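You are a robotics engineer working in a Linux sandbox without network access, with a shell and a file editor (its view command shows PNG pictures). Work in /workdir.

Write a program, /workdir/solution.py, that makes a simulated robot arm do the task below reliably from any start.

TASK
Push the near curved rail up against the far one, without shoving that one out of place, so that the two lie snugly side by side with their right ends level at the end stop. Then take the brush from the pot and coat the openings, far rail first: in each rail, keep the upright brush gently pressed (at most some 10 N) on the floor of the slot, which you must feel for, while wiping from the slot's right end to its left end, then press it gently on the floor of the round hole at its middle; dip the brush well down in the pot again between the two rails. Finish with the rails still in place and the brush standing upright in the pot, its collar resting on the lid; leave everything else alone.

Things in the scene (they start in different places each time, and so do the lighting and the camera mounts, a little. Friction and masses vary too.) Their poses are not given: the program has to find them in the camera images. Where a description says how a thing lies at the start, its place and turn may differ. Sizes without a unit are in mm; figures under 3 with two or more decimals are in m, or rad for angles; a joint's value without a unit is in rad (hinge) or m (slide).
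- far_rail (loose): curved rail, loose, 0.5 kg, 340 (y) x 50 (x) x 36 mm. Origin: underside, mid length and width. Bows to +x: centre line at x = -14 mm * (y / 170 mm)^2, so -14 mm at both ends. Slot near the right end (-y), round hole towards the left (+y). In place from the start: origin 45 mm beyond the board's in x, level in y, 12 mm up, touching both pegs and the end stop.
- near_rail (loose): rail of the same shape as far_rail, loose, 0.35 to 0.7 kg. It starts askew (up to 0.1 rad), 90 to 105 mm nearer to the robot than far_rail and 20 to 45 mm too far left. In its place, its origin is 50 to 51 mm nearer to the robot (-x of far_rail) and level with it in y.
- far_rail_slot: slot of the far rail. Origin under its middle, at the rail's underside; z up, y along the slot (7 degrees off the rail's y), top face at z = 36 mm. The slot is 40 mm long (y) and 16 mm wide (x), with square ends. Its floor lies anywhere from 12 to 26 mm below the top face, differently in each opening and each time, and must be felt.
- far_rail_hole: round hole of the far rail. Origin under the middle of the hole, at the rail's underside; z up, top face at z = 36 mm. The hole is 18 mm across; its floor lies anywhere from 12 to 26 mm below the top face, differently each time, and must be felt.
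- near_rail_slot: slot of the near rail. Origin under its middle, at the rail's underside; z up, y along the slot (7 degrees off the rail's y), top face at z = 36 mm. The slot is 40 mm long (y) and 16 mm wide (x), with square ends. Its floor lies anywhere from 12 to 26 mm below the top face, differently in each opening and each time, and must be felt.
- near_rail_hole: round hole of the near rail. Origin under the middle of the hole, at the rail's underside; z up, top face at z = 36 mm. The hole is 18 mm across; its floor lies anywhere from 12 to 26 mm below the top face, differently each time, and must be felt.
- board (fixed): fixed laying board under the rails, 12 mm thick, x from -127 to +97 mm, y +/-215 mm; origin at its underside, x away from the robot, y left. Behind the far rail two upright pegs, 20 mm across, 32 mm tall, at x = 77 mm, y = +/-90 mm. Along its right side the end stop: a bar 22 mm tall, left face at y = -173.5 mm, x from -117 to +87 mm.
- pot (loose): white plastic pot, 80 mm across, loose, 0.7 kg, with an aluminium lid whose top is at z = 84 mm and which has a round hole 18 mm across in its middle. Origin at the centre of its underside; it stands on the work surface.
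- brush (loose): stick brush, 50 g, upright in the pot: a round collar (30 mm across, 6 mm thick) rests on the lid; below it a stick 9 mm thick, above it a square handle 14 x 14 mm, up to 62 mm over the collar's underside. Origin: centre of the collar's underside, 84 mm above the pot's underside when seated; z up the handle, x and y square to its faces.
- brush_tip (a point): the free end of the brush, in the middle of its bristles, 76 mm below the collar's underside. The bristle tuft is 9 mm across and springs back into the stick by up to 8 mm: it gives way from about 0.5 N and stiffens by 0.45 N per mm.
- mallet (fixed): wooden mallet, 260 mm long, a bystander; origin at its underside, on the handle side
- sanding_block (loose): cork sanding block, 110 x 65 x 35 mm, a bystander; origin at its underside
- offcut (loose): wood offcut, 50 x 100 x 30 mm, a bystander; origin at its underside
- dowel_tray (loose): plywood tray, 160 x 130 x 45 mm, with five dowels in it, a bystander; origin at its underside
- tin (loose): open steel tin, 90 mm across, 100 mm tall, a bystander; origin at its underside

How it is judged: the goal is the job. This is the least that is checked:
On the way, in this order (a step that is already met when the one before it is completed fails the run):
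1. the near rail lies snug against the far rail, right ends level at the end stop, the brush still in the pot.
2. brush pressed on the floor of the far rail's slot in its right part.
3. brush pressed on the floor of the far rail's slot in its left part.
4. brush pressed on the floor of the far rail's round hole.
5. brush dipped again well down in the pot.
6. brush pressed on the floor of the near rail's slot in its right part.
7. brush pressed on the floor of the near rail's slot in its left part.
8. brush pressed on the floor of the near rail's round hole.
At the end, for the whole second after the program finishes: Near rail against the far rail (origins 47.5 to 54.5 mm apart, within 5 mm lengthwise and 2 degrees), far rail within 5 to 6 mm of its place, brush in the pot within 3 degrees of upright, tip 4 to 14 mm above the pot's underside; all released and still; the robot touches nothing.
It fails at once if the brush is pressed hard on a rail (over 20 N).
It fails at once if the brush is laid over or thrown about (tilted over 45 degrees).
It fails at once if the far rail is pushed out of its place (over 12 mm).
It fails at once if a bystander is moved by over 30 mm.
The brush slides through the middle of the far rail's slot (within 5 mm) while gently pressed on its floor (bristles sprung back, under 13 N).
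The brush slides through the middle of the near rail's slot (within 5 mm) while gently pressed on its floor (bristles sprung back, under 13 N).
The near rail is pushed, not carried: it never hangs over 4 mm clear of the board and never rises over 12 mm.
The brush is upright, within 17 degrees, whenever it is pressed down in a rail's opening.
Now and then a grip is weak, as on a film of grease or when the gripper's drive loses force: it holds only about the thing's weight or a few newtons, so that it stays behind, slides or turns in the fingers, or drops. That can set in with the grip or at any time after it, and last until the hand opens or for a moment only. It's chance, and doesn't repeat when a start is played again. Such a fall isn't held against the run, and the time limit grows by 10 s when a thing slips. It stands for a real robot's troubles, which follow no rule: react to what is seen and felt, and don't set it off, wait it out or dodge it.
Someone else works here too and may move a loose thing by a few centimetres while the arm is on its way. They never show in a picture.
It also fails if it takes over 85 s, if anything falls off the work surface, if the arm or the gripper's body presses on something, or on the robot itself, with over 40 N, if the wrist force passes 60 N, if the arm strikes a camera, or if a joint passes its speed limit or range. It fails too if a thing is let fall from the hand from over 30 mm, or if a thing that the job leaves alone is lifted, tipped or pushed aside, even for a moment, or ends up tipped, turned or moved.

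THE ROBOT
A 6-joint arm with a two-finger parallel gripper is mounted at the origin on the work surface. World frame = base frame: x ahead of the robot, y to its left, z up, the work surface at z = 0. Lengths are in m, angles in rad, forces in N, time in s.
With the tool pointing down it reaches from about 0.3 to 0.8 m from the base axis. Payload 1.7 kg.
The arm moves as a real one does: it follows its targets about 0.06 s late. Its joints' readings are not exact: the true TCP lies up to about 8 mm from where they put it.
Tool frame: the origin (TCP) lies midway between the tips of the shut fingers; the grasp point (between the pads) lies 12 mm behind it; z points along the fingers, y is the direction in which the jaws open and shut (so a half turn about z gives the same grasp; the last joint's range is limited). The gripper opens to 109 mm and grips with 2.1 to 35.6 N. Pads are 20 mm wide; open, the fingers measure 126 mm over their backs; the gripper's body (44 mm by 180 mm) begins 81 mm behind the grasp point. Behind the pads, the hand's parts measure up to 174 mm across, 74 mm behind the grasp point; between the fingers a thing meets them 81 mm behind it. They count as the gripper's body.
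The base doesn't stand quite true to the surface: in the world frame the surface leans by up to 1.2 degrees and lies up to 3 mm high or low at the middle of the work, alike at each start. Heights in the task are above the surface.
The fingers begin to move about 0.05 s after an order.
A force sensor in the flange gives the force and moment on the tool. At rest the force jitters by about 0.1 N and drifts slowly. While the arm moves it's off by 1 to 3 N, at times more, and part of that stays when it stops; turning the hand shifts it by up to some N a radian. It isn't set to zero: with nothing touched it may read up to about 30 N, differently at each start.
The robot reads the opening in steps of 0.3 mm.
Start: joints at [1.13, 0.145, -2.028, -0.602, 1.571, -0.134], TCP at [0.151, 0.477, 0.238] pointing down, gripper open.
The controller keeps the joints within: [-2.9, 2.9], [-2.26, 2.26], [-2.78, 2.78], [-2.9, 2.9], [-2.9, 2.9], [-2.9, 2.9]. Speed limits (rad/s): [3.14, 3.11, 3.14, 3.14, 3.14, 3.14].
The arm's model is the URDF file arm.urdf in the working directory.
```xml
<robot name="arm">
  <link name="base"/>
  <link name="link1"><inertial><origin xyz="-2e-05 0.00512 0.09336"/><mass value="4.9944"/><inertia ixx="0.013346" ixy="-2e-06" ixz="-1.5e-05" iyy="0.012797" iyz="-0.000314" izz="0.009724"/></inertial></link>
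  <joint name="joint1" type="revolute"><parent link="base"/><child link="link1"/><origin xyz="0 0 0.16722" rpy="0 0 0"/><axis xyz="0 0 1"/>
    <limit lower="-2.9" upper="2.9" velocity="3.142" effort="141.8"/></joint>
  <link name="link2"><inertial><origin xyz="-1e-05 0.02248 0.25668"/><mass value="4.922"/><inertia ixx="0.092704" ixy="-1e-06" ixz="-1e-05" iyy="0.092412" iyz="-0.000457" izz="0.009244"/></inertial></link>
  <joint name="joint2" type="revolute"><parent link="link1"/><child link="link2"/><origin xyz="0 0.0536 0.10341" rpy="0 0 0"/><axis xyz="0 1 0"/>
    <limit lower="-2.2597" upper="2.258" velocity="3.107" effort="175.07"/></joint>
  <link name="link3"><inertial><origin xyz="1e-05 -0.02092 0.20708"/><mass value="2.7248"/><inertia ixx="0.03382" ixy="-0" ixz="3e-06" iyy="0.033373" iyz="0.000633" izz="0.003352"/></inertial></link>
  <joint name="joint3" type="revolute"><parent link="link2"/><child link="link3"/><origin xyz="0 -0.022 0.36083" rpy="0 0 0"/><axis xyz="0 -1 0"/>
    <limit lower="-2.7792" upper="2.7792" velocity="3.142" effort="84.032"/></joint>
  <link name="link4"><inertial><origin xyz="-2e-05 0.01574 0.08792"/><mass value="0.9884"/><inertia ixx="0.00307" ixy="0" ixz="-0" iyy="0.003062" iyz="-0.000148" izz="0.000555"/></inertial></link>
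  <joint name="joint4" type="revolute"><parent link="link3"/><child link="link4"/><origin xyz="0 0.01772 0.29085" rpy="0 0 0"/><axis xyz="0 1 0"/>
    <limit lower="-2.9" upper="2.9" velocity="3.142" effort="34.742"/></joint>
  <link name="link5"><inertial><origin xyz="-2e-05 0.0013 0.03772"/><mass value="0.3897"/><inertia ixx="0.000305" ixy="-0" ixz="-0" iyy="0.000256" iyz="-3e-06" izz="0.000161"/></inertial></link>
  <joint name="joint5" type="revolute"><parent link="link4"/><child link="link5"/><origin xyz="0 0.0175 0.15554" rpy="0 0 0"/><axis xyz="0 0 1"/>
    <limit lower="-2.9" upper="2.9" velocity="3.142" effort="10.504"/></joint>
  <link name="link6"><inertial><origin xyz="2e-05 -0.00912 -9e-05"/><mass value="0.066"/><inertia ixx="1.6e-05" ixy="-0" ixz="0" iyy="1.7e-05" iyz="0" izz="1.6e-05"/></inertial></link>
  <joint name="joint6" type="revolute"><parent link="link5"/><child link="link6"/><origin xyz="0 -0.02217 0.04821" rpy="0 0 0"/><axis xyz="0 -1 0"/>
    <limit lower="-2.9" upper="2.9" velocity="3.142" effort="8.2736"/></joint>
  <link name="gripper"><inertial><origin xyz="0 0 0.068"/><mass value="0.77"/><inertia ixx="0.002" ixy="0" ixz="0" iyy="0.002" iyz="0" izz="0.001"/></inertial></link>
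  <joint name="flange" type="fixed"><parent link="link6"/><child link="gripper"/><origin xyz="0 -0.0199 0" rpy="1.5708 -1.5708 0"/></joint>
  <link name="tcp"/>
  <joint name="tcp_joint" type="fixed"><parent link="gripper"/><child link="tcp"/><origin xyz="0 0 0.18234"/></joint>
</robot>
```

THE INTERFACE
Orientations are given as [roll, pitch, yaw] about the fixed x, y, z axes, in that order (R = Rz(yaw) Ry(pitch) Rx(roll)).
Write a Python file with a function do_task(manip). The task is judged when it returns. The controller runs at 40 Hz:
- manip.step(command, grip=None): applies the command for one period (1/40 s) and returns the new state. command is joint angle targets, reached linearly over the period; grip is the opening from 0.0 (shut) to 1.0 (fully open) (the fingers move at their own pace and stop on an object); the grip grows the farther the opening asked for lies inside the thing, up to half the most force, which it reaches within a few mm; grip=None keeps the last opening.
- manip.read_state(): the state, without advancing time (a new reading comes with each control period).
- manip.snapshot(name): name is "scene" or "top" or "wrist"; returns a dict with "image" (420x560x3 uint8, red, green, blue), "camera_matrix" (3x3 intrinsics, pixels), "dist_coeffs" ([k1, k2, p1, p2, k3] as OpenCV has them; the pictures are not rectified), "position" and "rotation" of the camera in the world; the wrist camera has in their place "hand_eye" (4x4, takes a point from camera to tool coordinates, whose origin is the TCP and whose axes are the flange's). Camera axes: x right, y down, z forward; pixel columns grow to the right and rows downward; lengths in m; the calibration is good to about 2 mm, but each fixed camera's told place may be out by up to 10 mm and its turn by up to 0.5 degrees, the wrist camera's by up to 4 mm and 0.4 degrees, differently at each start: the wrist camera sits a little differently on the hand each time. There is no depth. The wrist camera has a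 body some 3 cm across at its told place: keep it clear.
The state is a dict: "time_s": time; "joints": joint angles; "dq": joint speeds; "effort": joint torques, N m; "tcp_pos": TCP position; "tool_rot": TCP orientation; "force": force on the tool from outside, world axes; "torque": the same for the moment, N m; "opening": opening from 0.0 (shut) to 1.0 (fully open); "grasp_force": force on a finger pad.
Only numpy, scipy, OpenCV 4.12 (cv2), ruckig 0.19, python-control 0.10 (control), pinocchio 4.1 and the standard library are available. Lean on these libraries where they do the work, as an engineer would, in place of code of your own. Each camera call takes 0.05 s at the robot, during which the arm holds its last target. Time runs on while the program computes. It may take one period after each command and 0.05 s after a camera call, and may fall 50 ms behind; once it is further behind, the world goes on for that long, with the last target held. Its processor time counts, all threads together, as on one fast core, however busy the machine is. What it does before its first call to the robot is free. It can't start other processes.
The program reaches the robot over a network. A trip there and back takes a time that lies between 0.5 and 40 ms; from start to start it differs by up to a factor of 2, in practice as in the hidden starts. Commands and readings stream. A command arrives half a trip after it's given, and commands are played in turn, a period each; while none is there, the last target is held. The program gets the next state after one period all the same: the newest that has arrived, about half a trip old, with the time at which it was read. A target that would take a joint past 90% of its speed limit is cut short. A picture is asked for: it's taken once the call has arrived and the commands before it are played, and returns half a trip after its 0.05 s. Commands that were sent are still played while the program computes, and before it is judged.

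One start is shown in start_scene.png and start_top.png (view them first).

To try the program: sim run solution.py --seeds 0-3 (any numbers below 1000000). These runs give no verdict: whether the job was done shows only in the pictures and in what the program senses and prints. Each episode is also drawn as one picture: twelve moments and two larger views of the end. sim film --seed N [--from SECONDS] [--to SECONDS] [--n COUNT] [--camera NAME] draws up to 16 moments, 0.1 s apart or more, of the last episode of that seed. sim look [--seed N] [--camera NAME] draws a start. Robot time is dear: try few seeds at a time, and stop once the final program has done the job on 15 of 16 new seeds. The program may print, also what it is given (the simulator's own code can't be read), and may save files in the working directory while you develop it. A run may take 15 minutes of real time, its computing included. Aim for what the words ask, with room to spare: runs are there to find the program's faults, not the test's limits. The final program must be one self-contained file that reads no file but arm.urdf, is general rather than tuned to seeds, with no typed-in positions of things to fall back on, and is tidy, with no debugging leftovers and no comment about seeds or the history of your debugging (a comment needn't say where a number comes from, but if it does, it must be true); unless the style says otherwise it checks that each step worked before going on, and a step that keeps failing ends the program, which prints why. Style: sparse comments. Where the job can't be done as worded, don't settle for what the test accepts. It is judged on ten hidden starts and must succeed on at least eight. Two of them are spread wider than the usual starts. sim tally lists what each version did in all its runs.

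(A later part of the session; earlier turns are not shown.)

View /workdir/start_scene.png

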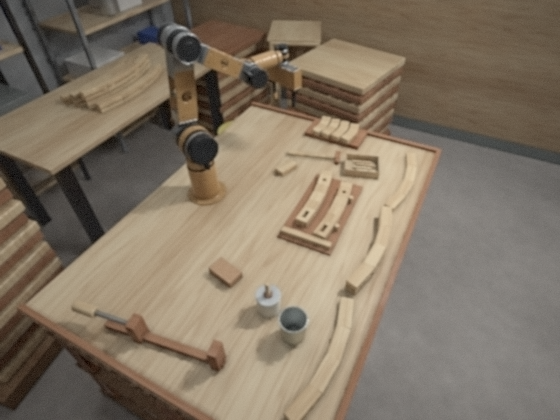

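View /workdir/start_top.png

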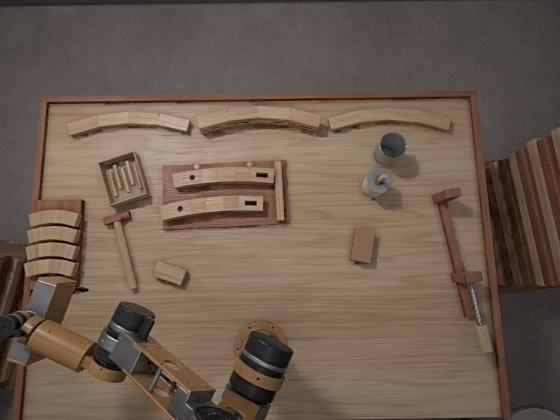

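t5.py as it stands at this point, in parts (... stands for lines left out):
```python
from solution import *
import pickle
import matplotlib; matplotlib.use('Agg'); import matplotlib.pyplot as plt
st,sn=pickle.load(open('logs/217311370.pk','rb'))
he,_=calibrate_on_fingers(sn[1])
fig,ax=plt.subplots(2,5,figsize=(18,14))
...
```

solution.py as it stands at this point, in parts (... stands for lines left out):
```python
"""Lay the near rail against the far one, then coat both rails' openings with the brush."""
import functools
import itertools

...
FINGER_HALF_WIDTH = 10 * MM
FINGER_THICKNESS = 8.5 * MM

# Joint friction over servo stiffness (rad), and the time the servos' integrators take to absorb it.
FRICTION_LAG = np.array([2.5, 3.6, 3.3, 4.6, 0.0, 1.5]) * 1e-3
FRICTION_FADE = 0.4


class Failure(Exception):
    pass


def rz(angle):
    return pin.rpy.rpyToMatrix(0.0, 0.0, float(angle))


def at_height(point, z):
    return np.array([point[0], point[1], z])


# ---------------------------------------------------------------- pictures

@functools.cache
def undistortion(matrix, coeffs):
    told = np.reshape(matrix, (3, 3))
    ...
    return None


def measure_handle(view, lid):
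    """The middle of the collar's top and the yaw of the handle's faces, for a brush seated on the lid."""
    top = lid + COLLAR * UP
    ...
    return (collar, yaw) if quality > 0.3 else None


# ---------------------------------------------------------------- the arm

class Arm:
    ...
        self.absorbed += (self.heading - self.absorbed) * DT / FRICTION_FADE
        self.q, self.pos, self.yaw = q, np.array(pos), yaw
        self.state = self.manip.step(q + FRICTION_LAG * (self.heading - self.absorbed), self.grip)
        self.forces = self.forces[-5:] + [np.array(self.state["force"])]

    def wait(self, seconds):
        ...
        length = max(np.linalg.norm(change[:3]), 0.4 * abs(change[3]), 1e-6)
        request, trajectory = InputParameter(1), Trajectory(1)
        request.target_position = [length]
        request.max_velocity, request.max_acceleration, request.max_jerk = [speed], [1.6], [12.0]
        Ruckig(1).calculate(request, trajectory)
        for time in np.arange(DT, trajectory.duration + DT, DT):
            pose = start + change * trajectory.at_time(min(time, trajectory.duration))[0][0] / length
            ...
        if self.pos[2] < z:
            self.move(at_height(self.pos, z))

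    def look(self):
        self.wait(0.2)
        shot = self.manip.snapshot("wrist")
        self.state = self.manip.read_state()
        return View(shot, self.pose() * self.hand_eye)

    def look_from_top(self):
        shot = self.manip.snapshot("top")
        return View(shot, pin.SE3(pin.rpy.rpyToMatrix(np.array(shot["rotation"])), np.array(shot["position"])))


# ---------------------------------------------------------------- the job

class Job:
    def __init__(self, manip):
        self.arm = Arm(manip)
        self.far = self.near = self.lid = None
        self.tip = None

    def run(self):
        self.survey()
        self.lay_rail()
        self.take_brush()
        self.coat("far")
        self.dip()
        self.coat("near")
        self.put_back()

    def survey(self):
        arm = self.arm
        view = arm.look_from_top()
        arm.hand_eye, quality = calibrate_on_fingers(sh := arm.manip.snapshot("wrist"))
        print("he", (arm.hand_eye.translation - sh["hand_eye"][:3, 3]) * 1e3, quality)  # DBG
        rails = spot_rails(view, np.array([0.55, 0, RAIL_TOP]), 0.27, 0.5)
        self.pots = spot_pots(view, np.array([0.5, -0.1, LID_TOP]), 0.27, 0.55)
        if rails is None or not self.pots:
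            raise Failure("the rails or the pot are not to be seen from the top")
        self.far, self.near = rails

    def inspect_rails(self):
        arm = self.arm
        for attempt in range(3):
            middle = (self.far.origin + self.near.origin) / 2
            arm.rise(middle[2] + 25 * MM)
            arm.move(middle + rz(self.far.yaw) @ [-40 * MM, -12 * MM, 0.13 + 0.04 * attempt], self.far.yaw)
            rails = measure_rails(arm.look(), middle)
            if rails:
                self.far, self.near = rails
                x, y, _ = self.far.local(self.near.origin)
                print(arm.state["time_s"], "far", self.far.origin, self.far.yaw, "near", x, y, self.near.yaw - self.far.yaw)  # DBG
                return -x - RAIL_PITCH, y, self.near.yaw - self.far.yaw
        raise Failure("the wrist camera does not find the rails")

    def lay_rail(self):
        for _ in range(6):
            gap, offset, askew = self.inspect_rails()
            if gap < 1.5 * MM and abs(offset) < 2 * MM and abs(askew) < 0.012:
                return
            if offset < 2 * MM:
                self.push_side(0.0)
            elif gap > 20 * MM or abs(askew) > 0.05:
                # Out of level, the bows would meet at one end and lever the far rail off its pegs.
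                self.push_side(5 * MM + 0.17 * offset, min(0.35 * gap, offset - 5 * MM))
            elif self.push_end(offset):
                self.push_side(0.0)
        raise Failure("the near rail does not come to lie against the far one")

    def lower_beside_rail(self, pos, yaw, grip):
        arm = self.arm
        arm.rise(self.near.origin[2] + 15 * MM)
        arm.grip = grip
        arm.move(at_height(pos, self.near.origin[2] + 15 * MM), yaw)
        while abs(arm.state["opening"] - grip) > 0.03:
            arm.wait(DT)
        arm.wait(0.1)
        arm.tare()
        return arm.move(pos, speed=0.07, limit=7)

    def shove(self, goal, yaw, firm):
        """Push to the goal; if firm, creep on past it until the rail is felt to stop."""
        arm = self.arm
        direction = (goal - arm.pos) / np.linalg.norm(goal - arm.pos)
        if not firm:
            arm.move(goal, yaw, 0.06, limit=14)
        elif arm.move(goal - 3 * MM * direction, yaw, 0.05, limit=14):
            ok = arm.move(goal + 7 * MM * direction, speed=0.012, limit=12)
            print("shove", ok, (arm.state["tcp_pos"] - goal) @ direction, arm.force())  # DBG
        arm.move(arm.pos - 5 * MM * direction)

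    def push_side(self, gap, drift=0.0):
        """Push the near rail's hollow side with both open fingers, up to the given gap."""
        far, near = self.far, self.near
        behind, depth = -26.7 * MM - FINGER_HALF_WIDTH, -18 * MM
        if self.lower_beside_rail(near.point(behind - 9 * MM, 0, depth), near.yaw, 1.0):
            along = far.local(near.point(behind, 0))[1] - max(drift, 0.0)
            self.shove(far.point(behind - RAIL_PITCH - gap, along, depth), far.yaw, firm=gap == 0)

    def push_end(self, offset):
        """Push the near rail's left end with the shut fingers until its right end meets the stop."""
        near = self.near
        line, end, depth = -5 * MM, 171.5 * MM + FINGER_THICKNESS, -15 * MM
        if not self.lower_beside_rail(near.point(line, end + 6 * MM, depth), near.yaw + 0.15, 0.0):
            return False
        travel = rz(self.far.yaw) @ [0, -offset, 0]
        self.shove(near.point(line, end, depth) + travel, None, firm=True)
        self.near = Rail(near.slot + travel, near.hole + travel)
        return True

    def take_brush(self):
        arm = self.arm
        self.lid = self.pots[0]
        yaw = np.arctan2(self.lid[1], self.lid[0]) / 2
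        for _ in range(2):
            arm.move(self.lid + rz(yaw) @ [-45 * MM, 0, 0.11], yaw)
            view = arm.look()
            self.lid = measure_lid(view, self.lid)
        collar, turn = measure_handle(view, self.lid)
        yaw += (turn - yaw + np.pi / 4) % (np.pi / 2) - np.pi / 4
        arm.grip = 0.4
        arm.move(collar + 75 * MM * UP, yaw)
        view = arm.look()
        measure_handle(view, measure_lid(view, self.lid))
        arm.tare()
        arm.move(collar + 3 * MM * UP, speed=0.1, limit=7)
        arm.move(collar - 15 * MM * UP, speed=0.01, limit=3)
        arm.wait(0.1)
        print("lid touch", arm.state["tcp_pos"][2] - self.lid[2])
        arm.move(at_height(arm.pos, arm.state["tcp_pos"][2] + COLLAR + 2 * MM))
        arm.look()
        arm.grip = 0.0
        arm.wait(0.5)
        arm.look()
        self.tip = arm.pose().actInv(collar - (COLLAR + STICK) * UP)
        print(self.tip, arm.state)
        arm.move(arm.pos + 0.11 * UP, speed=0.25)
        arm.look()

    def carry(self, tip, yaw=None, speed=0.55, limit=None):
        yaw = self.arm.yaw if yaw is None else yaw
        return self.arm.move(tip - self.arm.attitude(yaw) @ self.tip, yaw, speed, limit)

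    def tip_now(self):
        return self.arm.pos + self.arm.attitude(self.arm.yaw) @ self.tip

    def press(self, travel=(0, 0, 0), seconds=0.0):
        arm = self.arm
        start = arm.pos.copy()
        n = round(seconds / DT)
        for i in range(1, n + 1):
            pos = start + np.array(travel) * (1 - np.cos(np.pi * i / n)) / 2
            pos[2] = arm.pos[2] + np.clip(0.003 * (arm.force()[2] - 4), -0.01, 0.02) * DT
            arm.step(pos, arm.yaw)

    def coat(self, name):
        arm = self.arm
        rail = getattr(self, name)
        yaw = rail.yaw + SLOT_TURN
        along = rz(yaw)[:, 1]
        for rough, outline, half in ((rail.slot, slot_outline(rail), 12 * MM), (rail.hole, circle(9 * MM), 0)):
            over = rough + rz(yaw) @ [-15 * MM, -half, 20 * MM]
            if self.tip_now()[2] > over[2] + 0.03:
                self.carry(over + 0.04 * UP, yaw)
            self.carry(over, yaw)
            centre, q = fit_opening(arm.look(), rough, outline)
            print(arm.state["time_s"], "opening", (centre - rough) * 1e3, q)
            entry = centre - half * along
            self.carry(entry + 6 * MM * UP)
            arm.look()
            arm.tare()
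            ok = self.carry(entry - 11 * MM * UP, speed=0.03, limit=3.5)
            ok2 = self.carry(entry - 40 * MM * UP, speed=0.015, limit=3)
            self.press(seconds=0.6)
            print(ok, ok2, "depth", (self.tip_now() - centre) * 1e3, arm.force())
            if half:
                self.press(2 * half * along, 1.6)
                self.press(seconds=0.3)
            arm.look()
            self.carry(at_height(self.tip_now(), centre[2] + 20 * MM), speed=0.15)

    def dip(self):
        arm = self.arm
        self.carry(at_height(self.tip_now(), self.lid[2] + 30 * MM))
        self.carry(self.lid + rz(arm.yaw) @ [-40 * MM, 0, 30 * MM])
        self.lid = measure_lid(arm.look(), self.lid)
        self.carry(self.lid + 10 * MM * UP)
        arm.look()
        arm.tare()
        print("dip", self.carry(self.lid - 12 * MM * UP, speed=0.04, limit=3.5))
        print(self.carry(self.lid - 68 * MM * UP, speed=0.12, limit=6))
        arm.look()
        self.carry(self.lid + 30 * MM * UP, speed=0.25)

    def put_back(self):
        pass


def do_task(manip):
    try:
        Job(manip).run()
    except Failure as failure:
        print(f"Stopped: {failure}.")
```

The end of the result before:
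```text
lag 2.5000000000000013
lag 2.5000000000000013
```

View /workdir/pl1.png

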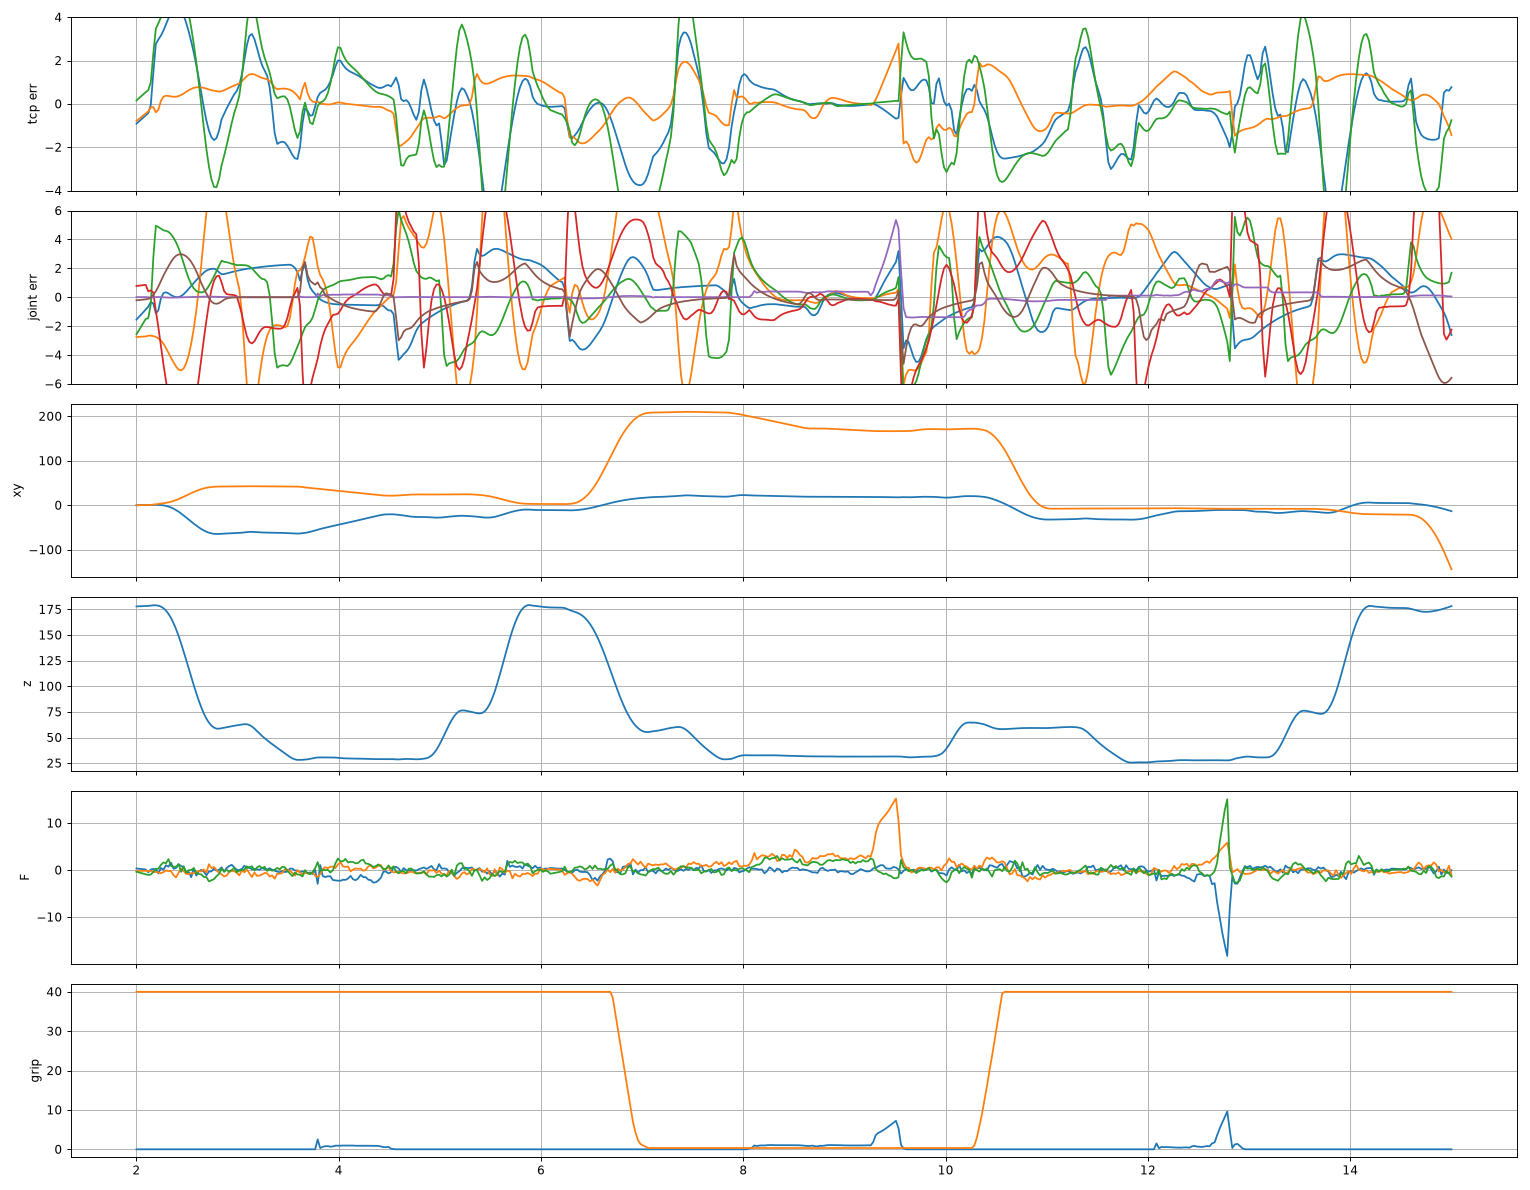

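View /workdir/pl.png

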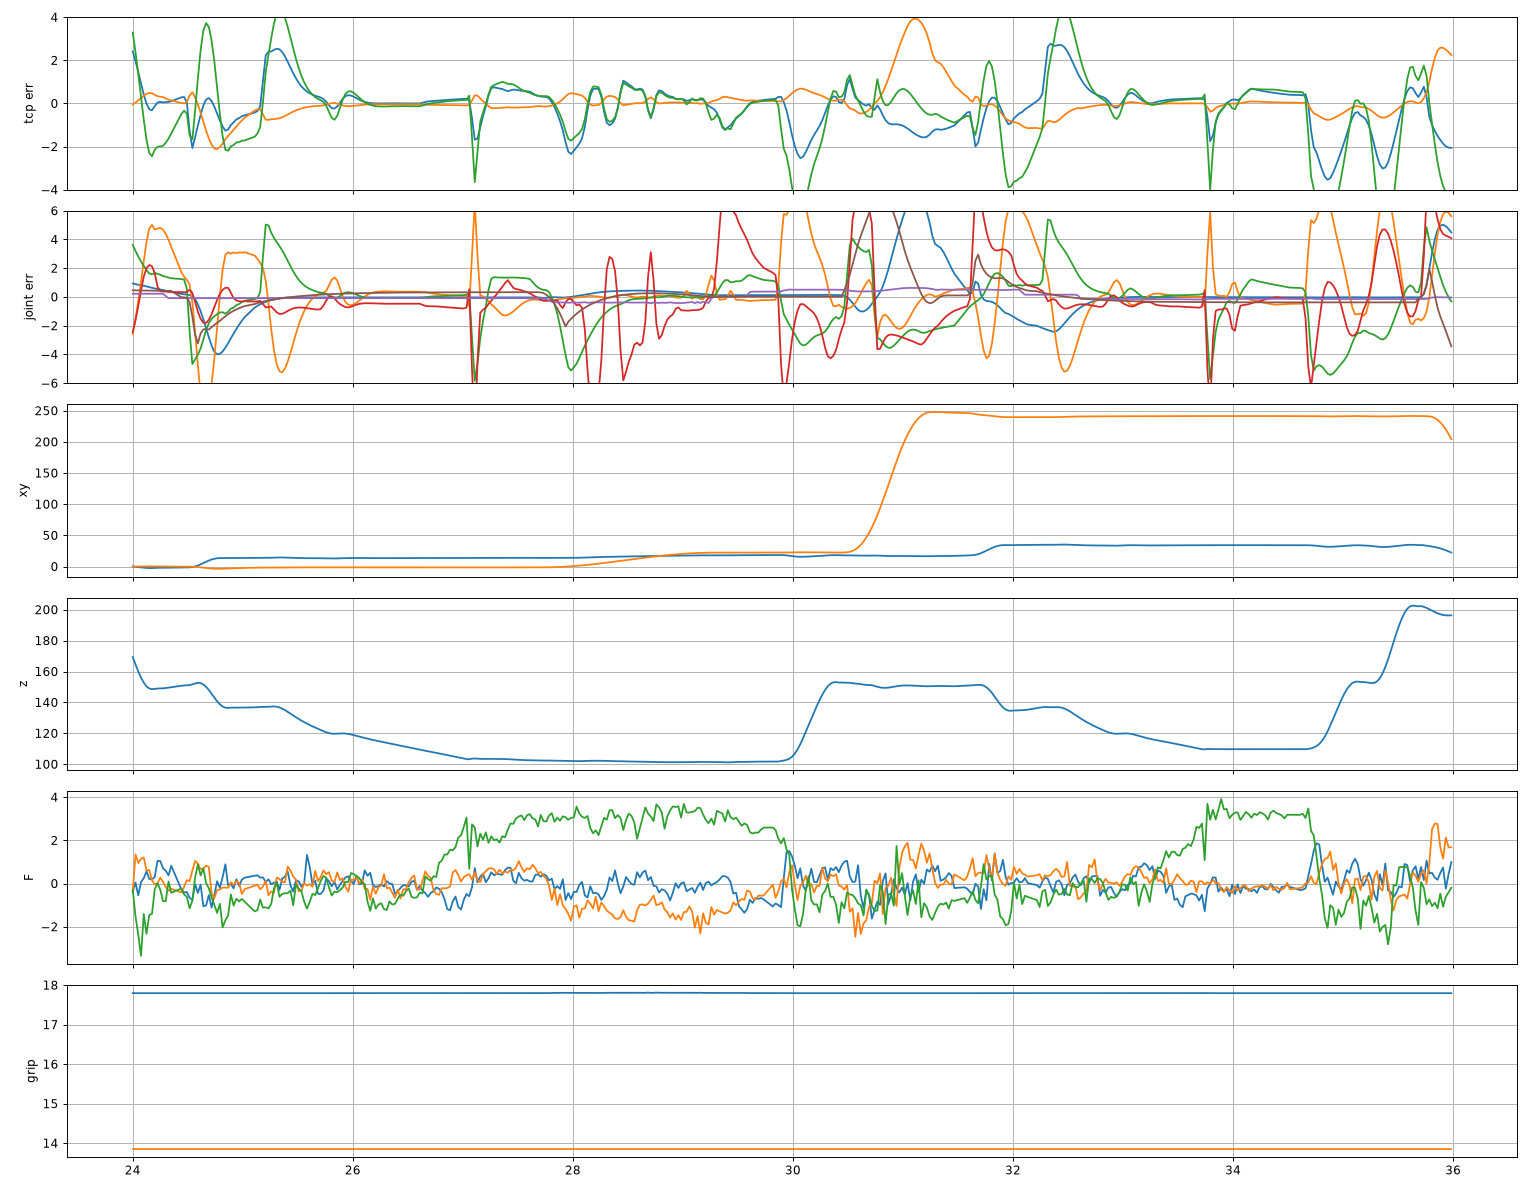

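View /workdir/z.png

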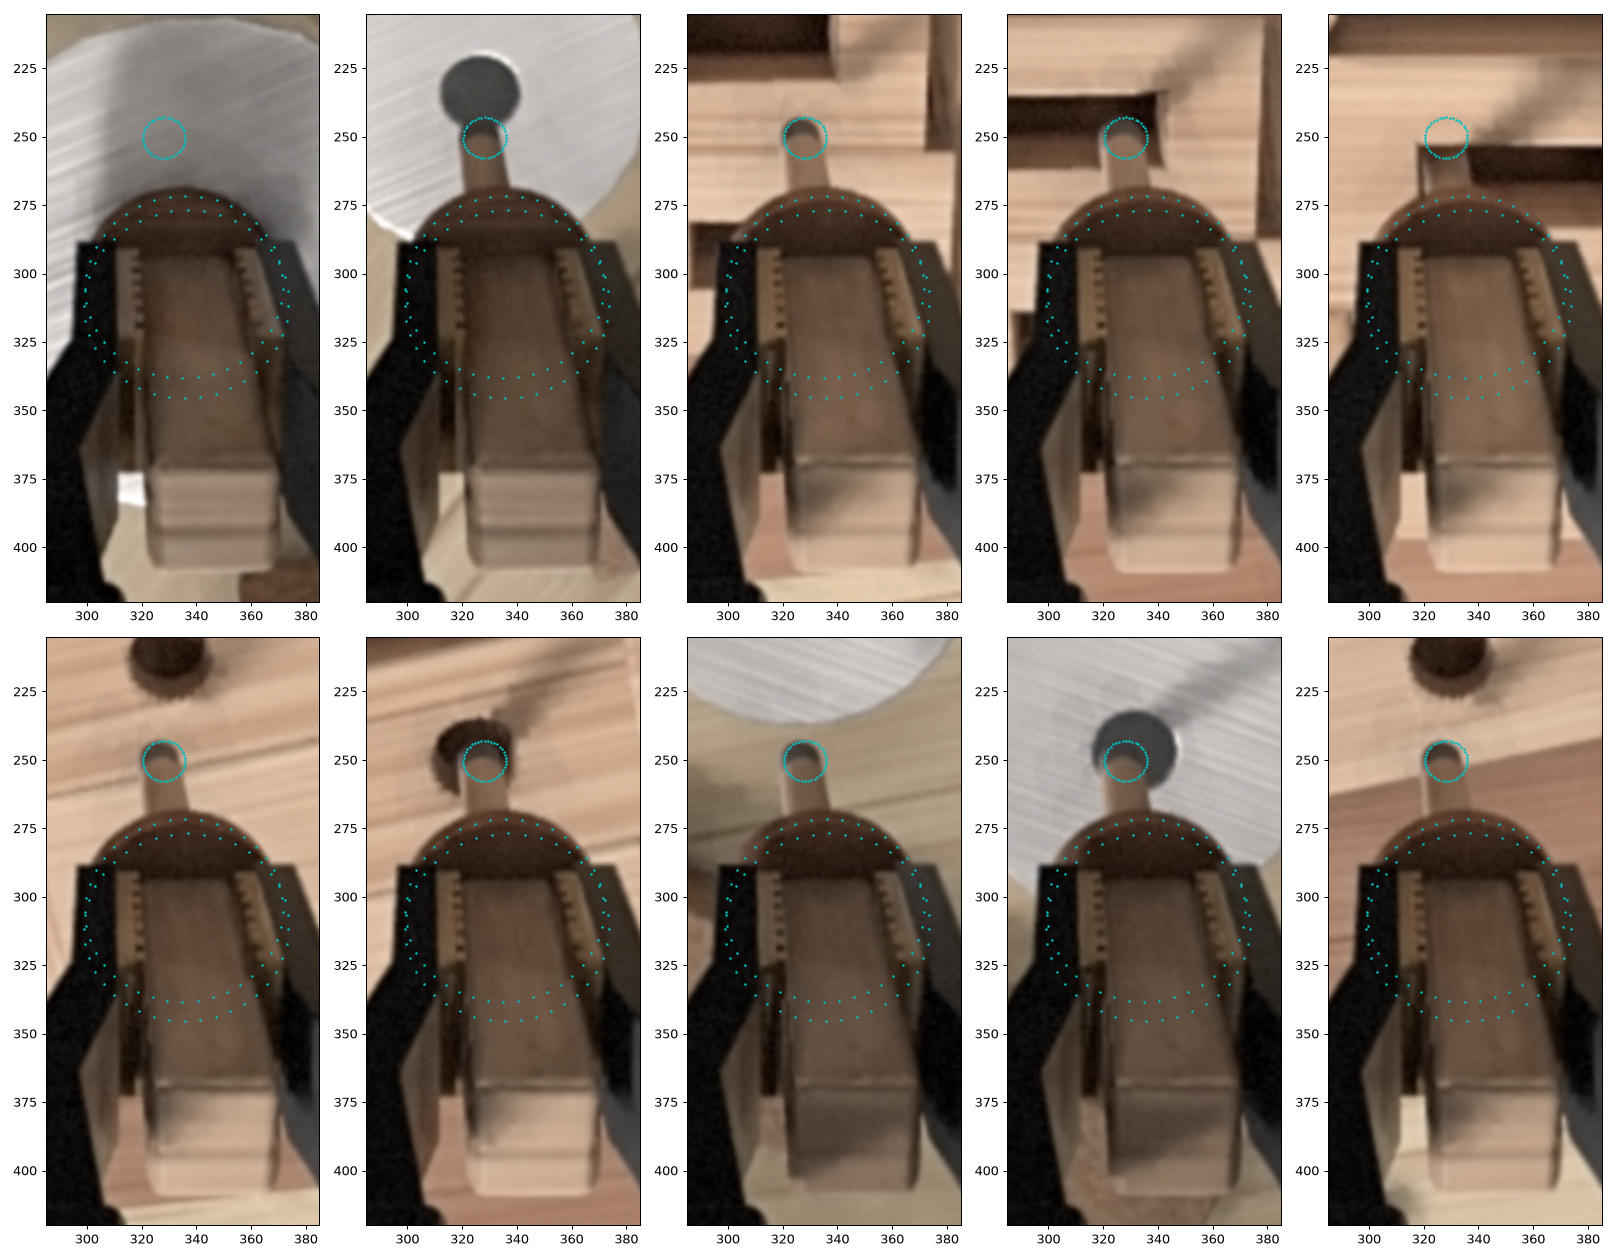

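```bash
cd /workdir; python - <<'E'
s=open('solution.py').read()
s=s[:s.index("\n# ---------------------------------------------------------------- the job")]
s=s.replace('''class Failure(Exception):
    pass
''','''class Failure(Exception):
    """The job cannot go on."""


class Setback(Exception):
    """A step did not work and may be tried again."""


class Slipped(Setback):
    pass


class RailMoved(Setback):
    pass
''')
s=s.replace('''# Joint friction over''','''HOVER = 55 * MM
PRESS = 3.8
WIPE_REACH = 13 * MM
AJAR = 0.4
TRIES = 4

# Joint friction over''')
a=s.index("def measure_handle");b=s.index("# ---------------------------------------------------------------- the arm")
s=s[:a]+'''def measure_collar(view, lid):
    """The middle of the collar's top, for a brush seated on the lid."""
    top = lid + COLLAR * UP
    shift, quality = fit_outline(view, circle(15 * MM), level(top), [0, 0], [7 * MM] * 2, warmer_inside)
    print("collar", shift * 1e3, quality)  # DBG
    return top + [*shift, 0] if quality > 0.4 else None


def measure_handle_yaw(view, collar):
    end = collar + (HANDLE_TOP - COLLAR) * UP

    def place(trials, points):
        turned = (points[:, 0] + 1j * points[:, 1]) * np.exp(1j * trials[:, 2:]) + trials[:, :1] + 1j * trials[:, 1:2]
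        return end + np.dstack([turned.real, turned.imag, 0 * turned.real])

    return fit_outline(view, rectangle(7 * MM, 7 * MM), place, [0, 0, 0], [2 * MM, 2 * MM, np.pi / 4],
                       any_step, cells=13, rounds=3)[0][2]


# The held brush is described in tool axes, from its collar's underside; the camera sees its +x side.

def front_arc(radius, z, spread, count):
    angles = np.linspace(-spread, spread, count)
    normals = np.c_[np.cos(angles), np.sin(angles), 0 * angles]
    return radius * normals + z * UP, normals


def join(*outlines):
    return tuple(np.vstack(parts) for parts in zip(*outlines))


def stick_side(side):
    normals = np.tile([0.0, side, 0.0], (6, 1))
    return 4.5 * MM * normals + np.outer(STICK - np.linspace(3, 28, 6) * MM, UP), normals


COLLAR_EDGE = front_arc(15 * MM, 0.0, 0.95, 20)
TUFT_EDGE = join(front_arc(4.3 * MM, STICK, 1.4, 16), stick_side(1), stick_side(-1))


def pitched(pitch):
    return pin.rpy.rpyToMatrix(0.0, float(pitch), 0.0)


def fit_held_part(view, edge, origin, pitch, reach):
    """How far a part of the held brush is seen from where it is expected."""
    outline = tuple(part @ pitched(pitch).T for part in edge)
    shift, quality = fit_outline(view, outline, level(origin), [0, 0], [reach, 2.5 * MM], darker_inside, cells=13)
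    return np.array([*shift, 0]), quality


def find_slipped_brush(view, origin):
    """The origin and pitch of a brush that has slid or turned between the pads."""
    pivot = at_height(origin, -12 * MM)

    def place(trials, points):
        aside, drop, pitch = trials.T[..., None]
        x, z = points[:, 0] + aside, points[:, 2] + origin[2] - pivot[2] + drop
        return pivot + np.dstack([x * np.cos(pitch) + z * np.sin(pitch), points[:, 1] + 0 * x,
                                  z * np.cos(pitch) - x * np.sin(pitch)])

    best, quality = max((fit_outline(view, join(COLLAR_EDGE, TUFT_EDGE), place, [0, drop * MM, pitch],
                                     [1.5 * MM, 12 * MM, 0.15], darker_inside)
                         for drop in (10, 34) for pitch in (-0.25, 0, 0.25)), key=lambda fit: fit[1])
    print("slipped", best, quality)  # DBG
    return place(best[None], np.zeros((1, 3)))[0, 0], best[2], quality


'''+s[b:]
s=s.replace("self.forces[-5:]","self.forces[-9:]")
s=s.replace('''        request.max_velocity, request.max_acceleration, request.max_jerk = [speed], [1.6], [12.0]
''','''        request.max_velocity, request.max_acceleration = [speed], [1.4]
        request.max_jerk = [np.clip(100 * length, 3.0, 9.0)]
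''')
s=s.replace('''    def look(self):
        self.wait(0.2)
''','''    def opening(self):
        return self.state["opening"] * JAW_SPAN

    def set_grip(self, grip):
        """Order an opening and wait until the fingers are there or have stopped on something."""
        self.grip = grip
        for _ in range(round(1.0 / DT)):
            if abs(self.state["opening"] - grip) < 0.02 or (grip == 0 and self.state["grasp_force"] > 15):
                return
            self.wait(DT)

    def look(self):
        self.wait(0.2)
''')
s=s.replace('''    def look_from_top(self):''','''    def in_tool_frame(self, view):
        view = copy.copy(view)
        view.pose = self.hand_eye
        return view

    def look_from_top(self):''').replace("import functools","import copy\nimport functools")
s+='''
# ---------------------------------------------------------------- the job

class Job:
    def __init__(self, manip):
        self.arm = Arm(manip)
        self.rails = {}
        self.pots = []
        self.lid = None
        self.seat = self.tip = None  # the held brush's origin as gripped, and its tip as last seen, in tool axes
        self.pitch = 0.0

    def run(self):
        self.survey()
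        self.lay_rail()
        self.take_brush()
        for name in ("far", "near"):
            self.attempt(f"coating the {name} rail's slot", self.coat_slot, name)
            self.attempt(f"coating the {name} rail's hole", self.coat_hole, name)
            if name == "far":
                self.attempt("dipping the brush", self.dip)
        self.put_brush_back()
        self.lay_rail()

    def attempt(self, title, action, *args):
        for _ in range(TRIES):
            try:
                return action(*args)
            except Setback as setback:
                print(f"{self.arm.state['time_s']:.1f} s, {title}: {setback}.")
                if isinstance(setback, (Slipped, RailMoved)):
                    self.put_brush_back()
                    if isinstance(setback, RailMoved):
                        self.lay_rail()
                    self.take_brush()
        raise Failure(f"{title} keeps failing")

    def survey(self):
        arm = self.arm
        for _ in range(TRIES):
            view = arm.look_from_top()
            rails = spot_rails(view, np.array([0.55, 0, RAIL_TOP]), 0.27, 0.5)
            self.pots = spot_pots(view, np.array([0.5, -0.1, LID_TOP]), 0.27, 0.55)
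            arm.hand_eye, quality = calibrate_on_fingers(sh := arm.manip.snapshot("wrist"))
            print("he", (arm.hand_eye.translation - sh["hand_eye"][:3, 3]) * 1e3, quality)  # DBG
            if rails and self.pots and quality > 0.4:
                self.rails = dict(zip(("far", "near"), rails))
                return
            arm.move(arm.pos + 30 * MM * UP)
        raise Failure("the rails, the pot or the fingers are not to be seen")

    # ------------------------------------------------------------ rails

    def inspect_rails(self):
        """The near rail's gap, lengthwise offset and turn from its place."""
        arm = self.arm
        middle, yaw = (self.rails["far"].origin + self.rails["near"].origin) / 2, self.rails["far"].yaw
        arm.rise(middle[2] + 20 * MM)
        for attempt in range(TRIES):
            arm.move(middle + rz(yaw) @ [-45 * MM - attempt * 15 * MM, -12 * MM, 0.145 + 0.04 * attempt], yaw)
            rails = measure_rails(arm.look(), middle)
            if rails:
                far, near = self.rails["far"], self.rails["near"] = rails
                x, y, _ = far.local(near.origin)
                print(arm.state["time_s"], "far", far.origin, round(far.yaw, 4), "near", np.array([x * 1e3, y * 1e3, near.yaw - far.yaw]))  # DBG
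                return -x - RAIL_PITCH, y, near.yaw - far.yaw
        raise Failure("the wrist camera does not find the rails")

    def lay_rail(self):
        for _ in range(2 * TRIES):
            gap, offset, askew = self.inspect_rails()
            if gap < 1.8 * MM and abs(offset) < 2.5 * MM and abs(askew) < 0.015:
                return
            if offset < 2.5 * MM:
                self.push_side(0.0)
            elif gap > 22 * MM or abs(askew) > 0.06:
                # Out of level, the bows would meet at one end and lever the far rail off its pegs.
                self.push_side(4 * MM + 0.15 * offset, min(0.35 * gap, offset - 5 * MM))
            elif self.push_end(offset):
                self.push_side(0.0)
        raise Failure("the near rail does not come to lie against the far one")

    def lower_beside_rail(self, pos, yaw, grip):
        arm = self.arm
        clear = self.rails["near"].origin[2] + 15 * MM
        arm.rise(clear)
        arm.grip = grip
        arm.move(at_height(pos, clear), yaw)
        arm.set_grip(grip)
        arm.wait(0.1)
        arm.tare()
        return arm.move(pos, speed=0.06, limit=6)

    def shove(self, goal, yaw, firm):
        """Push to the goal; if firm, creep on until the rail is felt to stop."""
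        arm = self.arm
        direction = (goal - arm.pos) / np.linalg.norm(goal - arm.pos)
        if not firm:
            arm.move(goal, yaw, 0.06, limit=12)
        elif arm.move(goal - 3 * MM * direction, yaw, 0.05, limit=12):
            ok = arm.move(goal + 8 * MM * direction, speed=0.012, limit=10)
            print("shove", ok, (arm.state["tcp_pos"] - goal) @ direction, arm.force())  # DBG
        arm.move(arm.pos - 5 * MM * direction)

    def push_side(self, gap, drift=0.0):
        """Push the near rail's hollow side with both open fingers, up to the given gap."""
        far, near = self.rails["far"], self.rails["near"]
        behind, depth = -26.7 * MM - FINGER_HALF_WIDTH, -18 * MM
        if self.lower_beside_rail(near.point(behind - 10 * MM, 0, depth), near.yaw, 1.0):
            along = far.local(near.point(behind, 0))[1] - max(drift, 0.0)
            self.shove(far.point(behind - RAIL_PITCH - gap, along, depth), far.yaw, firm=gap == 0)

    def push_end(self, offset):
        """Push the near rail's left end with the shut fingers until its right end meets the stop."""
        far, near = self.rails["far"], self.rails["near"]
        line, end, depth, bevel = -5 * MM, 171.5 * MM + FINGER_THICKNESS, -15 * MM, 0.15
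        if not self.lower_beside_rail(near.point(line, end + 6 * MM, depth), near.yaw + bevel, 0.0):
            return False
        travel = rz(far.yaw) @ [0, -offset, 0]
        self.shove(near.point(line, end, depth) + travel, None, firm=True)
        self.rails["near"] = Rail(near.slot + travel, near.hole + travel)
        return True

    # ------------------------------------------------------------ the brush in the pot

    def find_brush(self):
        """Look straight down on the pot; returns the collar's top and the handle's yaw."""
        arm = self.arm
        for guess in self.pots:
            yaw = np.arctan2(guess[1], guess[0]) / 2
            for _ in range(3):
                arm.rise(guess[2] + HANDLE_TOP + 20 * MM)
                arm.move(guess + rz(yaw) @ [-45 * MM, 0, 0.11], yaw)
                view = arm.look()
                lid = measure_lid(view, guess)
                if lid is None:
                    break
                if np.linalg.norm((lid - guess)[:2]) < 20 * MM:
                    collar = measure_collar(view, lid)
                    if collar is not None:
                        self.lid, self.pots = lid, [lid]
                        return collar, measure_handle_yaw(view, collar)
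                guess = lid
        raise Failure("the brush is not to be seen in the pot")

    def take_brush(self):
        for _ in range(TRIES):
            try:
                return self.grip_and_lift()
            except Setback as setback:
                print(f"{self.arm.state['time_s']:.1f} s, taking the brush: {setback}.")
                if self.tip is not None and self.arm.opening() > 8 * MM:
                    self.put_brush_back()
                else:
                    self.let_go()
        raise Failure("taking the brush keeps failing")

    def grip_and_lift(self):
        arm = self.arm
        arm.grip = AJAR
        collar, turn = self.find_brush()
        bearing = np.arctan2(collar[1], collar[0]) / 2
        arm.move(collar + 72 * MM * UP, bearing + (turn - bearing + np.pi / 4) % (np.pi / 2) - np.pi / 4)
        collar = measure_collar(arm.look(), at_height(collar, self.lid[2]))
        if collar is None:
            raise Setback("the brush is no longer where it was")
        arm.tare()
        # The fingertips feel for the lid, to grip just above the collar, which then backs them up in pressing.
        if not arm.move(collar, speed=0.1, limit=7) and arm.pos[2] > collar[2] + 5 * MM:
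            raise Setback("the fingers met something above the lid")
        if arm.move(collar - 18 * MM * UP, speed=0.012, limit=4):
            raise Setback("the fingers did not meet the lid")
        print("lid touch", arm.state["tcp_pos"][2] - self.lid[2])  # DBG
        self.lid[2] = arm.state["tcp_pos"][2]
        arm.move(at_height(arm.pos, self.lid[2] + COLLAR + 2 * MM))
        arm.set_grip(0.0)
        view = arm.in_tool_frame(arm.look())
        origin = (arm.state["tcp_pos"][2] - self.lid[2]) * UP
        shift, quality = fit_held_part(view, COLLAR_EDGE, origin, 0.0, 6 * MM)
        print("grip", arm.opening(), arm.state["grasp_force"], origin + shift, quality)  # DBG
        if not self.grip_is_firm() or quality < 0.2:
            raise Setback("the grip is poor")
        self.seat, self.pitch = origin + shift, 0.0
        self.tip = self.seat + STICK * UP
        arm.move(arm.pos + (STICK + HOVER) * UP, speed=0.25)
        self.check_brush(arm.look())

    def grip_is_firm(self):
        return abs(self.arm.opening() - 14 * MM) < 1.5 * MM and self.arm.state["grasp_force"] > 8

    def check_brush(self, view):
        """Note where the tip is; raise Slipped unless the brush sits in the fingers as it was gripped."""
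        if self.arm.opening() < 8 * MM:
            raise Slipped("the brush has left the fingers")
        view = self.arm.in_tool_frame(view)
        collar, collar_quality = fit_held_part(view, COLLAR_EDGE, self.seat, 0.0, 3 * MM)
        tuft, tuft_quality = fit_held_part(view, TUFT_EDGE, self.seat, 0.0, 6 * MM)
        print("held", collar[:2] * 1e3, round(collar_quality, 2), tuft[:2] * 1e3, round(tuft_quality, 2))  # DBG
        if abs(collar[0]) < 1.6 * MM and abs(tuft[0]) < 5.5 * MM and min(collar_quality, tuft_quality) > 0.25:
            self.tip, self.pitch = self.seat + tuft + STICK * UP, 0.0
            if not self.grip_is_firm():
                raise Slipped("the grip has gone weak")
            return
        origin, pitch, quality = find_slipped_brush(view, self.seat)
        if quality > 0.25:
            tuft, _ = fit_held_part(view, TUFT_EDGE, origin, pitch, 2 * MM)
            self.tip, self.pitch = origin + tuft + STICK * pitched(pitch) @ UP, pitch
        raise Slipped("the brush has shifted in the fingers")

    def carry(self, tip, yaw=None, **options):
        yaw = self.arm.yaw if yaw is None else yaw
        return self.arm.move(tip - self.arm.attitude(yaw) @ self.tip, yaw, **options)

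    def tip_in_world(self):
        return self.arm.pos + self.arm.attitude(self.arm.yaw) @ self.tip

    def lower_into_pot(self, strict):
        """Lower the brush until its collar meets the lid. Unless strict, a slipped brush will do."""
        arm = self.arm
        for _ in range(3):
            self.carry(self.lid + HOVER * UP)
            view = arm.look()
            try:
                self.check_brush(view)
            except Slipped:
                if strict or arm.opening() < 8 * MM:
                    raise
            hole, quality = fit_opening(view, self.lid, circle(9 * MM))
            print("pot hole", (hole - self.lid) * 1e3, quality)  # DBG
            if quality > 0.6:
                break
            self.carry(self.lid + rz(arm.yaw) @ [-45 * MM, 0, HOVER + 20 * MM])
            lid = measure_lid(arm.look(), self.lid)
            if lid is not None:
                self.lid = at_height(lid, self.lid[2])
        else:
            raise Setback("the pot's hole is not to be seen")
        self.lid, self.pots = hole, [hole]
        axis = arm.attitude(arm.yaw) @ pitched(self.pitch) @ UP
        self.carry(hole - 10 * MM * axis, speed=0.2)
        arm.wait(0.1)
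        arm.tare()
        if self.carry(hole + 8 * MM * axis, speed=0.035, limit=4):
            if self.carry(hole + (STICK - 6 * MM) * axis, speed=0.12, limit=7):
                arm.move(arm.pos + (arm.pos[2] - hole[2] - 2 * MM) * axis, speed=0.014, limit=3.5)
        depth = hole[2] - self.tip_in_world()[2]
        print("pot depth", depth, arm.force())  # DBG
        if depth < STICK - 14 * MM:
            self.carry(hole - HOVER * axis, speed=0.2)
            raise Setback("the brush does not go down in the pot")

    def dip(self):
        self.lower_into_pot(strict=True)
        self.carry(self.lid + HOVER * UP, speed=0.25)

    def put_brush_back(self):
        for _ in range(TRIES):
            try:
                self.lower_into_pot(strict=False)
                break
            except Slipped:
                break
            except Setback as setback:
                print(f"{self.arm.state['time_s']:.1f} s, putting the brush back: {setback}.")
        else:
            raise Failure("the brush does not go back into the pot")
        self.let_go()
        if measure_collar(self.arm.look(), self.lid) is None:
            self.find_brush()

    def let_go(self):
        self.tip = None
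        self.arm.set_grip(AJAR)
        self.arm.rise(self.lid[2] + HANDLE_TOP + 25 * MM)

    # ------------------------------------------------------------ coating

    def coat_slot(self, name):
        rail = self.rails[name]
        self.coat(rail.slot, slot_outline(rail), rail.yaw + SLOT_TURN, WIPE_REACH)

    def coat_hole(self, name):
        rail = self.rails[name]
        self.coat(rail.hole, circle(9 * MM), rail.yaw + SLOT_TURN, 0.0)

    def coat(self, expected, outline, yaw, reach):
        """Press on an opening's floor, and wipe from reach right of its middle to reach left of it."""
        arm = self.arm
        half_stroke = reach * rz(yaw)[:, 1]
        self.carry(expected - half_stroke + HOVER * UP, yaw)
        view = arm.look()
        self.check_brush(view)
        centre, quality = fit_opening(view, expected, outline)
        print(arm.state["time_s"], "opening", (centre - expected) * 1e3, quality)  # DBG
        if quality < 0.5:
            raise RailMoved("the opening is not where it was")
        entry = centre - half_stroke
        self.carry(entry + 8 * MM * UP, speed=0.2)
        arm.wait(0.1)
        arm.tare()
        try:
            if not self.carry(entry - 8 * MM * UP, speed=0.025, limit=3):
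                raise Setback("the brush has met the rail's top")
            self.feel_for_floor(centre[2])
            if reach:
                self.press_along(2 * half_stroke, 1.5)
            self.press_along(np.zeros(3), 0.25)
        finally:
            self.carry(at_height(self.tip_in_world(), centre[2] + HOVER), speed=0.2)
        self.check_brush(arm.look())

    def regulate(self, pos, gain, fastest):
        """One period at the given x and y, giving way in z to keep the pressing force."""
        arm = self.arm
        speed = np.clip(gain * (arm.force()[2] - PRESS), -fastest, 0.03)
        arm.step(at_height(pos, arm.pos[2] + speed * DT), arm.yaw)
        if not self.grip_is_firm():
            raise Setback("the grip has given way")
        if np.linalg.norm(arm.force()[:2]) > 8:
            raise Setback("the brush is caught on a wall")

    def feel_for_floor(self, top):
        arm = self.arm
        arm.tare()
        pressed = 0.0
        for _ in range(round(5.0 / DT)):
            self.regulate(arm.pos, 4.5e-3, 0.016)
            pressed += DT * (arm.force()[2] > PRESS - 0.9)
            depth = top - self.tip_in_world()[2]
            if pressed > 0.35 or depth > 44 * MM:
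                break
        print("floor", depth, arm.force())  # DBG
        if pressed <= 0.35 or depth < 13 * MM:
            raise Setback("the opening's floor was not felt")

    def press_along(self, stroke, seconds):
        start, forces = self.arm.pos, []
        for phase in np.linspace(0, np.pi, round(seconds / DT)):
            self.regulate(start + stroke * (1 - np.cos(phase)) / 2, 2e-3, 0.005)
            forces.append(self.arm.force()[2])
        print("press", np.percentile(forces, [0, 10, 50, 100]))  # DBG
        if np.percentile(forces, 10) < 1.5:
            raise Setback("the brush did not stay pressed")


def do_task(manip):
    try:
        Job(manip).run()
        print("Done.")
    except Failure as failure:
        print(f"Stopped: {failure}.")
'''
open('solution.py','w').write(s)
E
cat > t6.py <<'E'
from solution import *
import pickle,time
np.set_printoptions(precision=4,suppress=True)
st,sn=pickle.load(open('logs/217311370.pk','rb'))
he,_=calibrate_on_fingers(sn[1])
o=np.array([0,0,.0095]);sh,q=fit_held_part(View(sn[9],he),COLLAR_EDGE,o,0,.006);print(sh,q);o+=sh
for i in [10,11,12,14,17,18,20,23]:
    v=View(sn[i],he);t=time.time();print(i,fit_held_part(v,COLLAR_EDGE,o,0,.003),fit_held_part(v,TUFT_EDGE,o,0,.006),time.time()-t);t=time.time();find_slipped_brush(v,o);print(time.time()-t)
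def wv(s): return View(s,pin.SE3(pin.rpy.rpyToMatrix(s['state']['tool_rot']),s['state']['tcp_pos'])*he)
for i in (10,17,18): print(fit_opening(wv(sn[i]),np.array([.449,-.445,.085]),circle(.009)),sn[i]['state']['tcp_pos'])
E
python t6.py
```

```text
[-0.0004 -0.0005  0.    ] 0.8229553
10 (array([0.0001, 0.    , 0.    ]), np.float32(0.83536196)) (array([-0.0016, -0.0002,  0.    ]), np.float32(0.67831886)) 0.0059278011322021484
slipped [ 0.0003  0.001  -0.0234] 0.7356186
0.08207535743713379
11 (array([ 0.0004, -0.0001,  0.    ]), np.float32(0.77334505)) (array([-0.0014, -0.0001,  0.    ]), np.float32(0.65796834)) 0.004932403564453125
slipped [-0.0012  0.0055 -0.0187] 0.7243256
0.08115077018737793
12 (array([ 0.0001, -0.0001,  0.    ]), np.float32(0.81365585)) (array([0.0045, 0.0022, 0.    ]), np.float32(0.5152241)) 0.0061855316162109375
slipped [ 0.0013  0.019  -0.2078] 0.40329206
0.0827937126159668
14 (array([ 0.0001, -0.0001,  0.    ]), np.float32(0.843387)) (array([-0.0015, -0.0001,  0.    ]), np.float32(0.7197504)) 0.00566554069519043
slipped [-0.0012  0.0044 -0.0141] 0.7717565
0.08028388023376465
17 (array([0.0003, 0.    , 0.    ]), np.float32(0.74219084)) (array([-0.0015,  0.0001,  0.    ]), np.float32(0.6099935)) 0.005376338958740234
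slipped [-0.0011  0.0048 -0.0141] 0.68297595
0.083404541015625
18 (array([ 0.0001, -0.0001,  0.    ]), np.float32(0.8350546)) (array([0.006 , 0.0025, 0.    ]), np.float32(0.36476678)) 0.005330085754394531
slipped [-0.0016  0.0014  0.0656] 0.5627375
0.08119535446166992
20 (array([0.0003, 0.    , 0.    ]), np.float32(0.7064465)) (array([-0.0015,  0.0003,  0.    ]), np.float32(0.5637944)) 0.005012035369873047
slipped [-0.0011  0.0048 -0.0141] 0.60960275
0.060021400451660156
23 (array([0.0002, 0.    , 0.    ]), np.float32(0.7529964)) (array([-0.0015,  0.0002,  0.    ]), np.float32(0.61230284)) 0.00540614128112793
slipped [-0.0013  0.0051 -0.0141] 0.6596427
0.07687902450561523
(array([ 0.4484, -0.4455,  0.085 ]), np.float64(0.8510170212619858)) [ 0.449  -0.4459  0.2013]
(array([ 0.4484, -0.4443,  0.085 ]), np.float64(0.8928143597992946)) [ 0.411  -0.4379  0.1997]
(array([ 0.4484, -0.4446,  0.085 ]), np.float64(0.7743088250372081)) [ 0.4515 -0.4428  0.1806]
```

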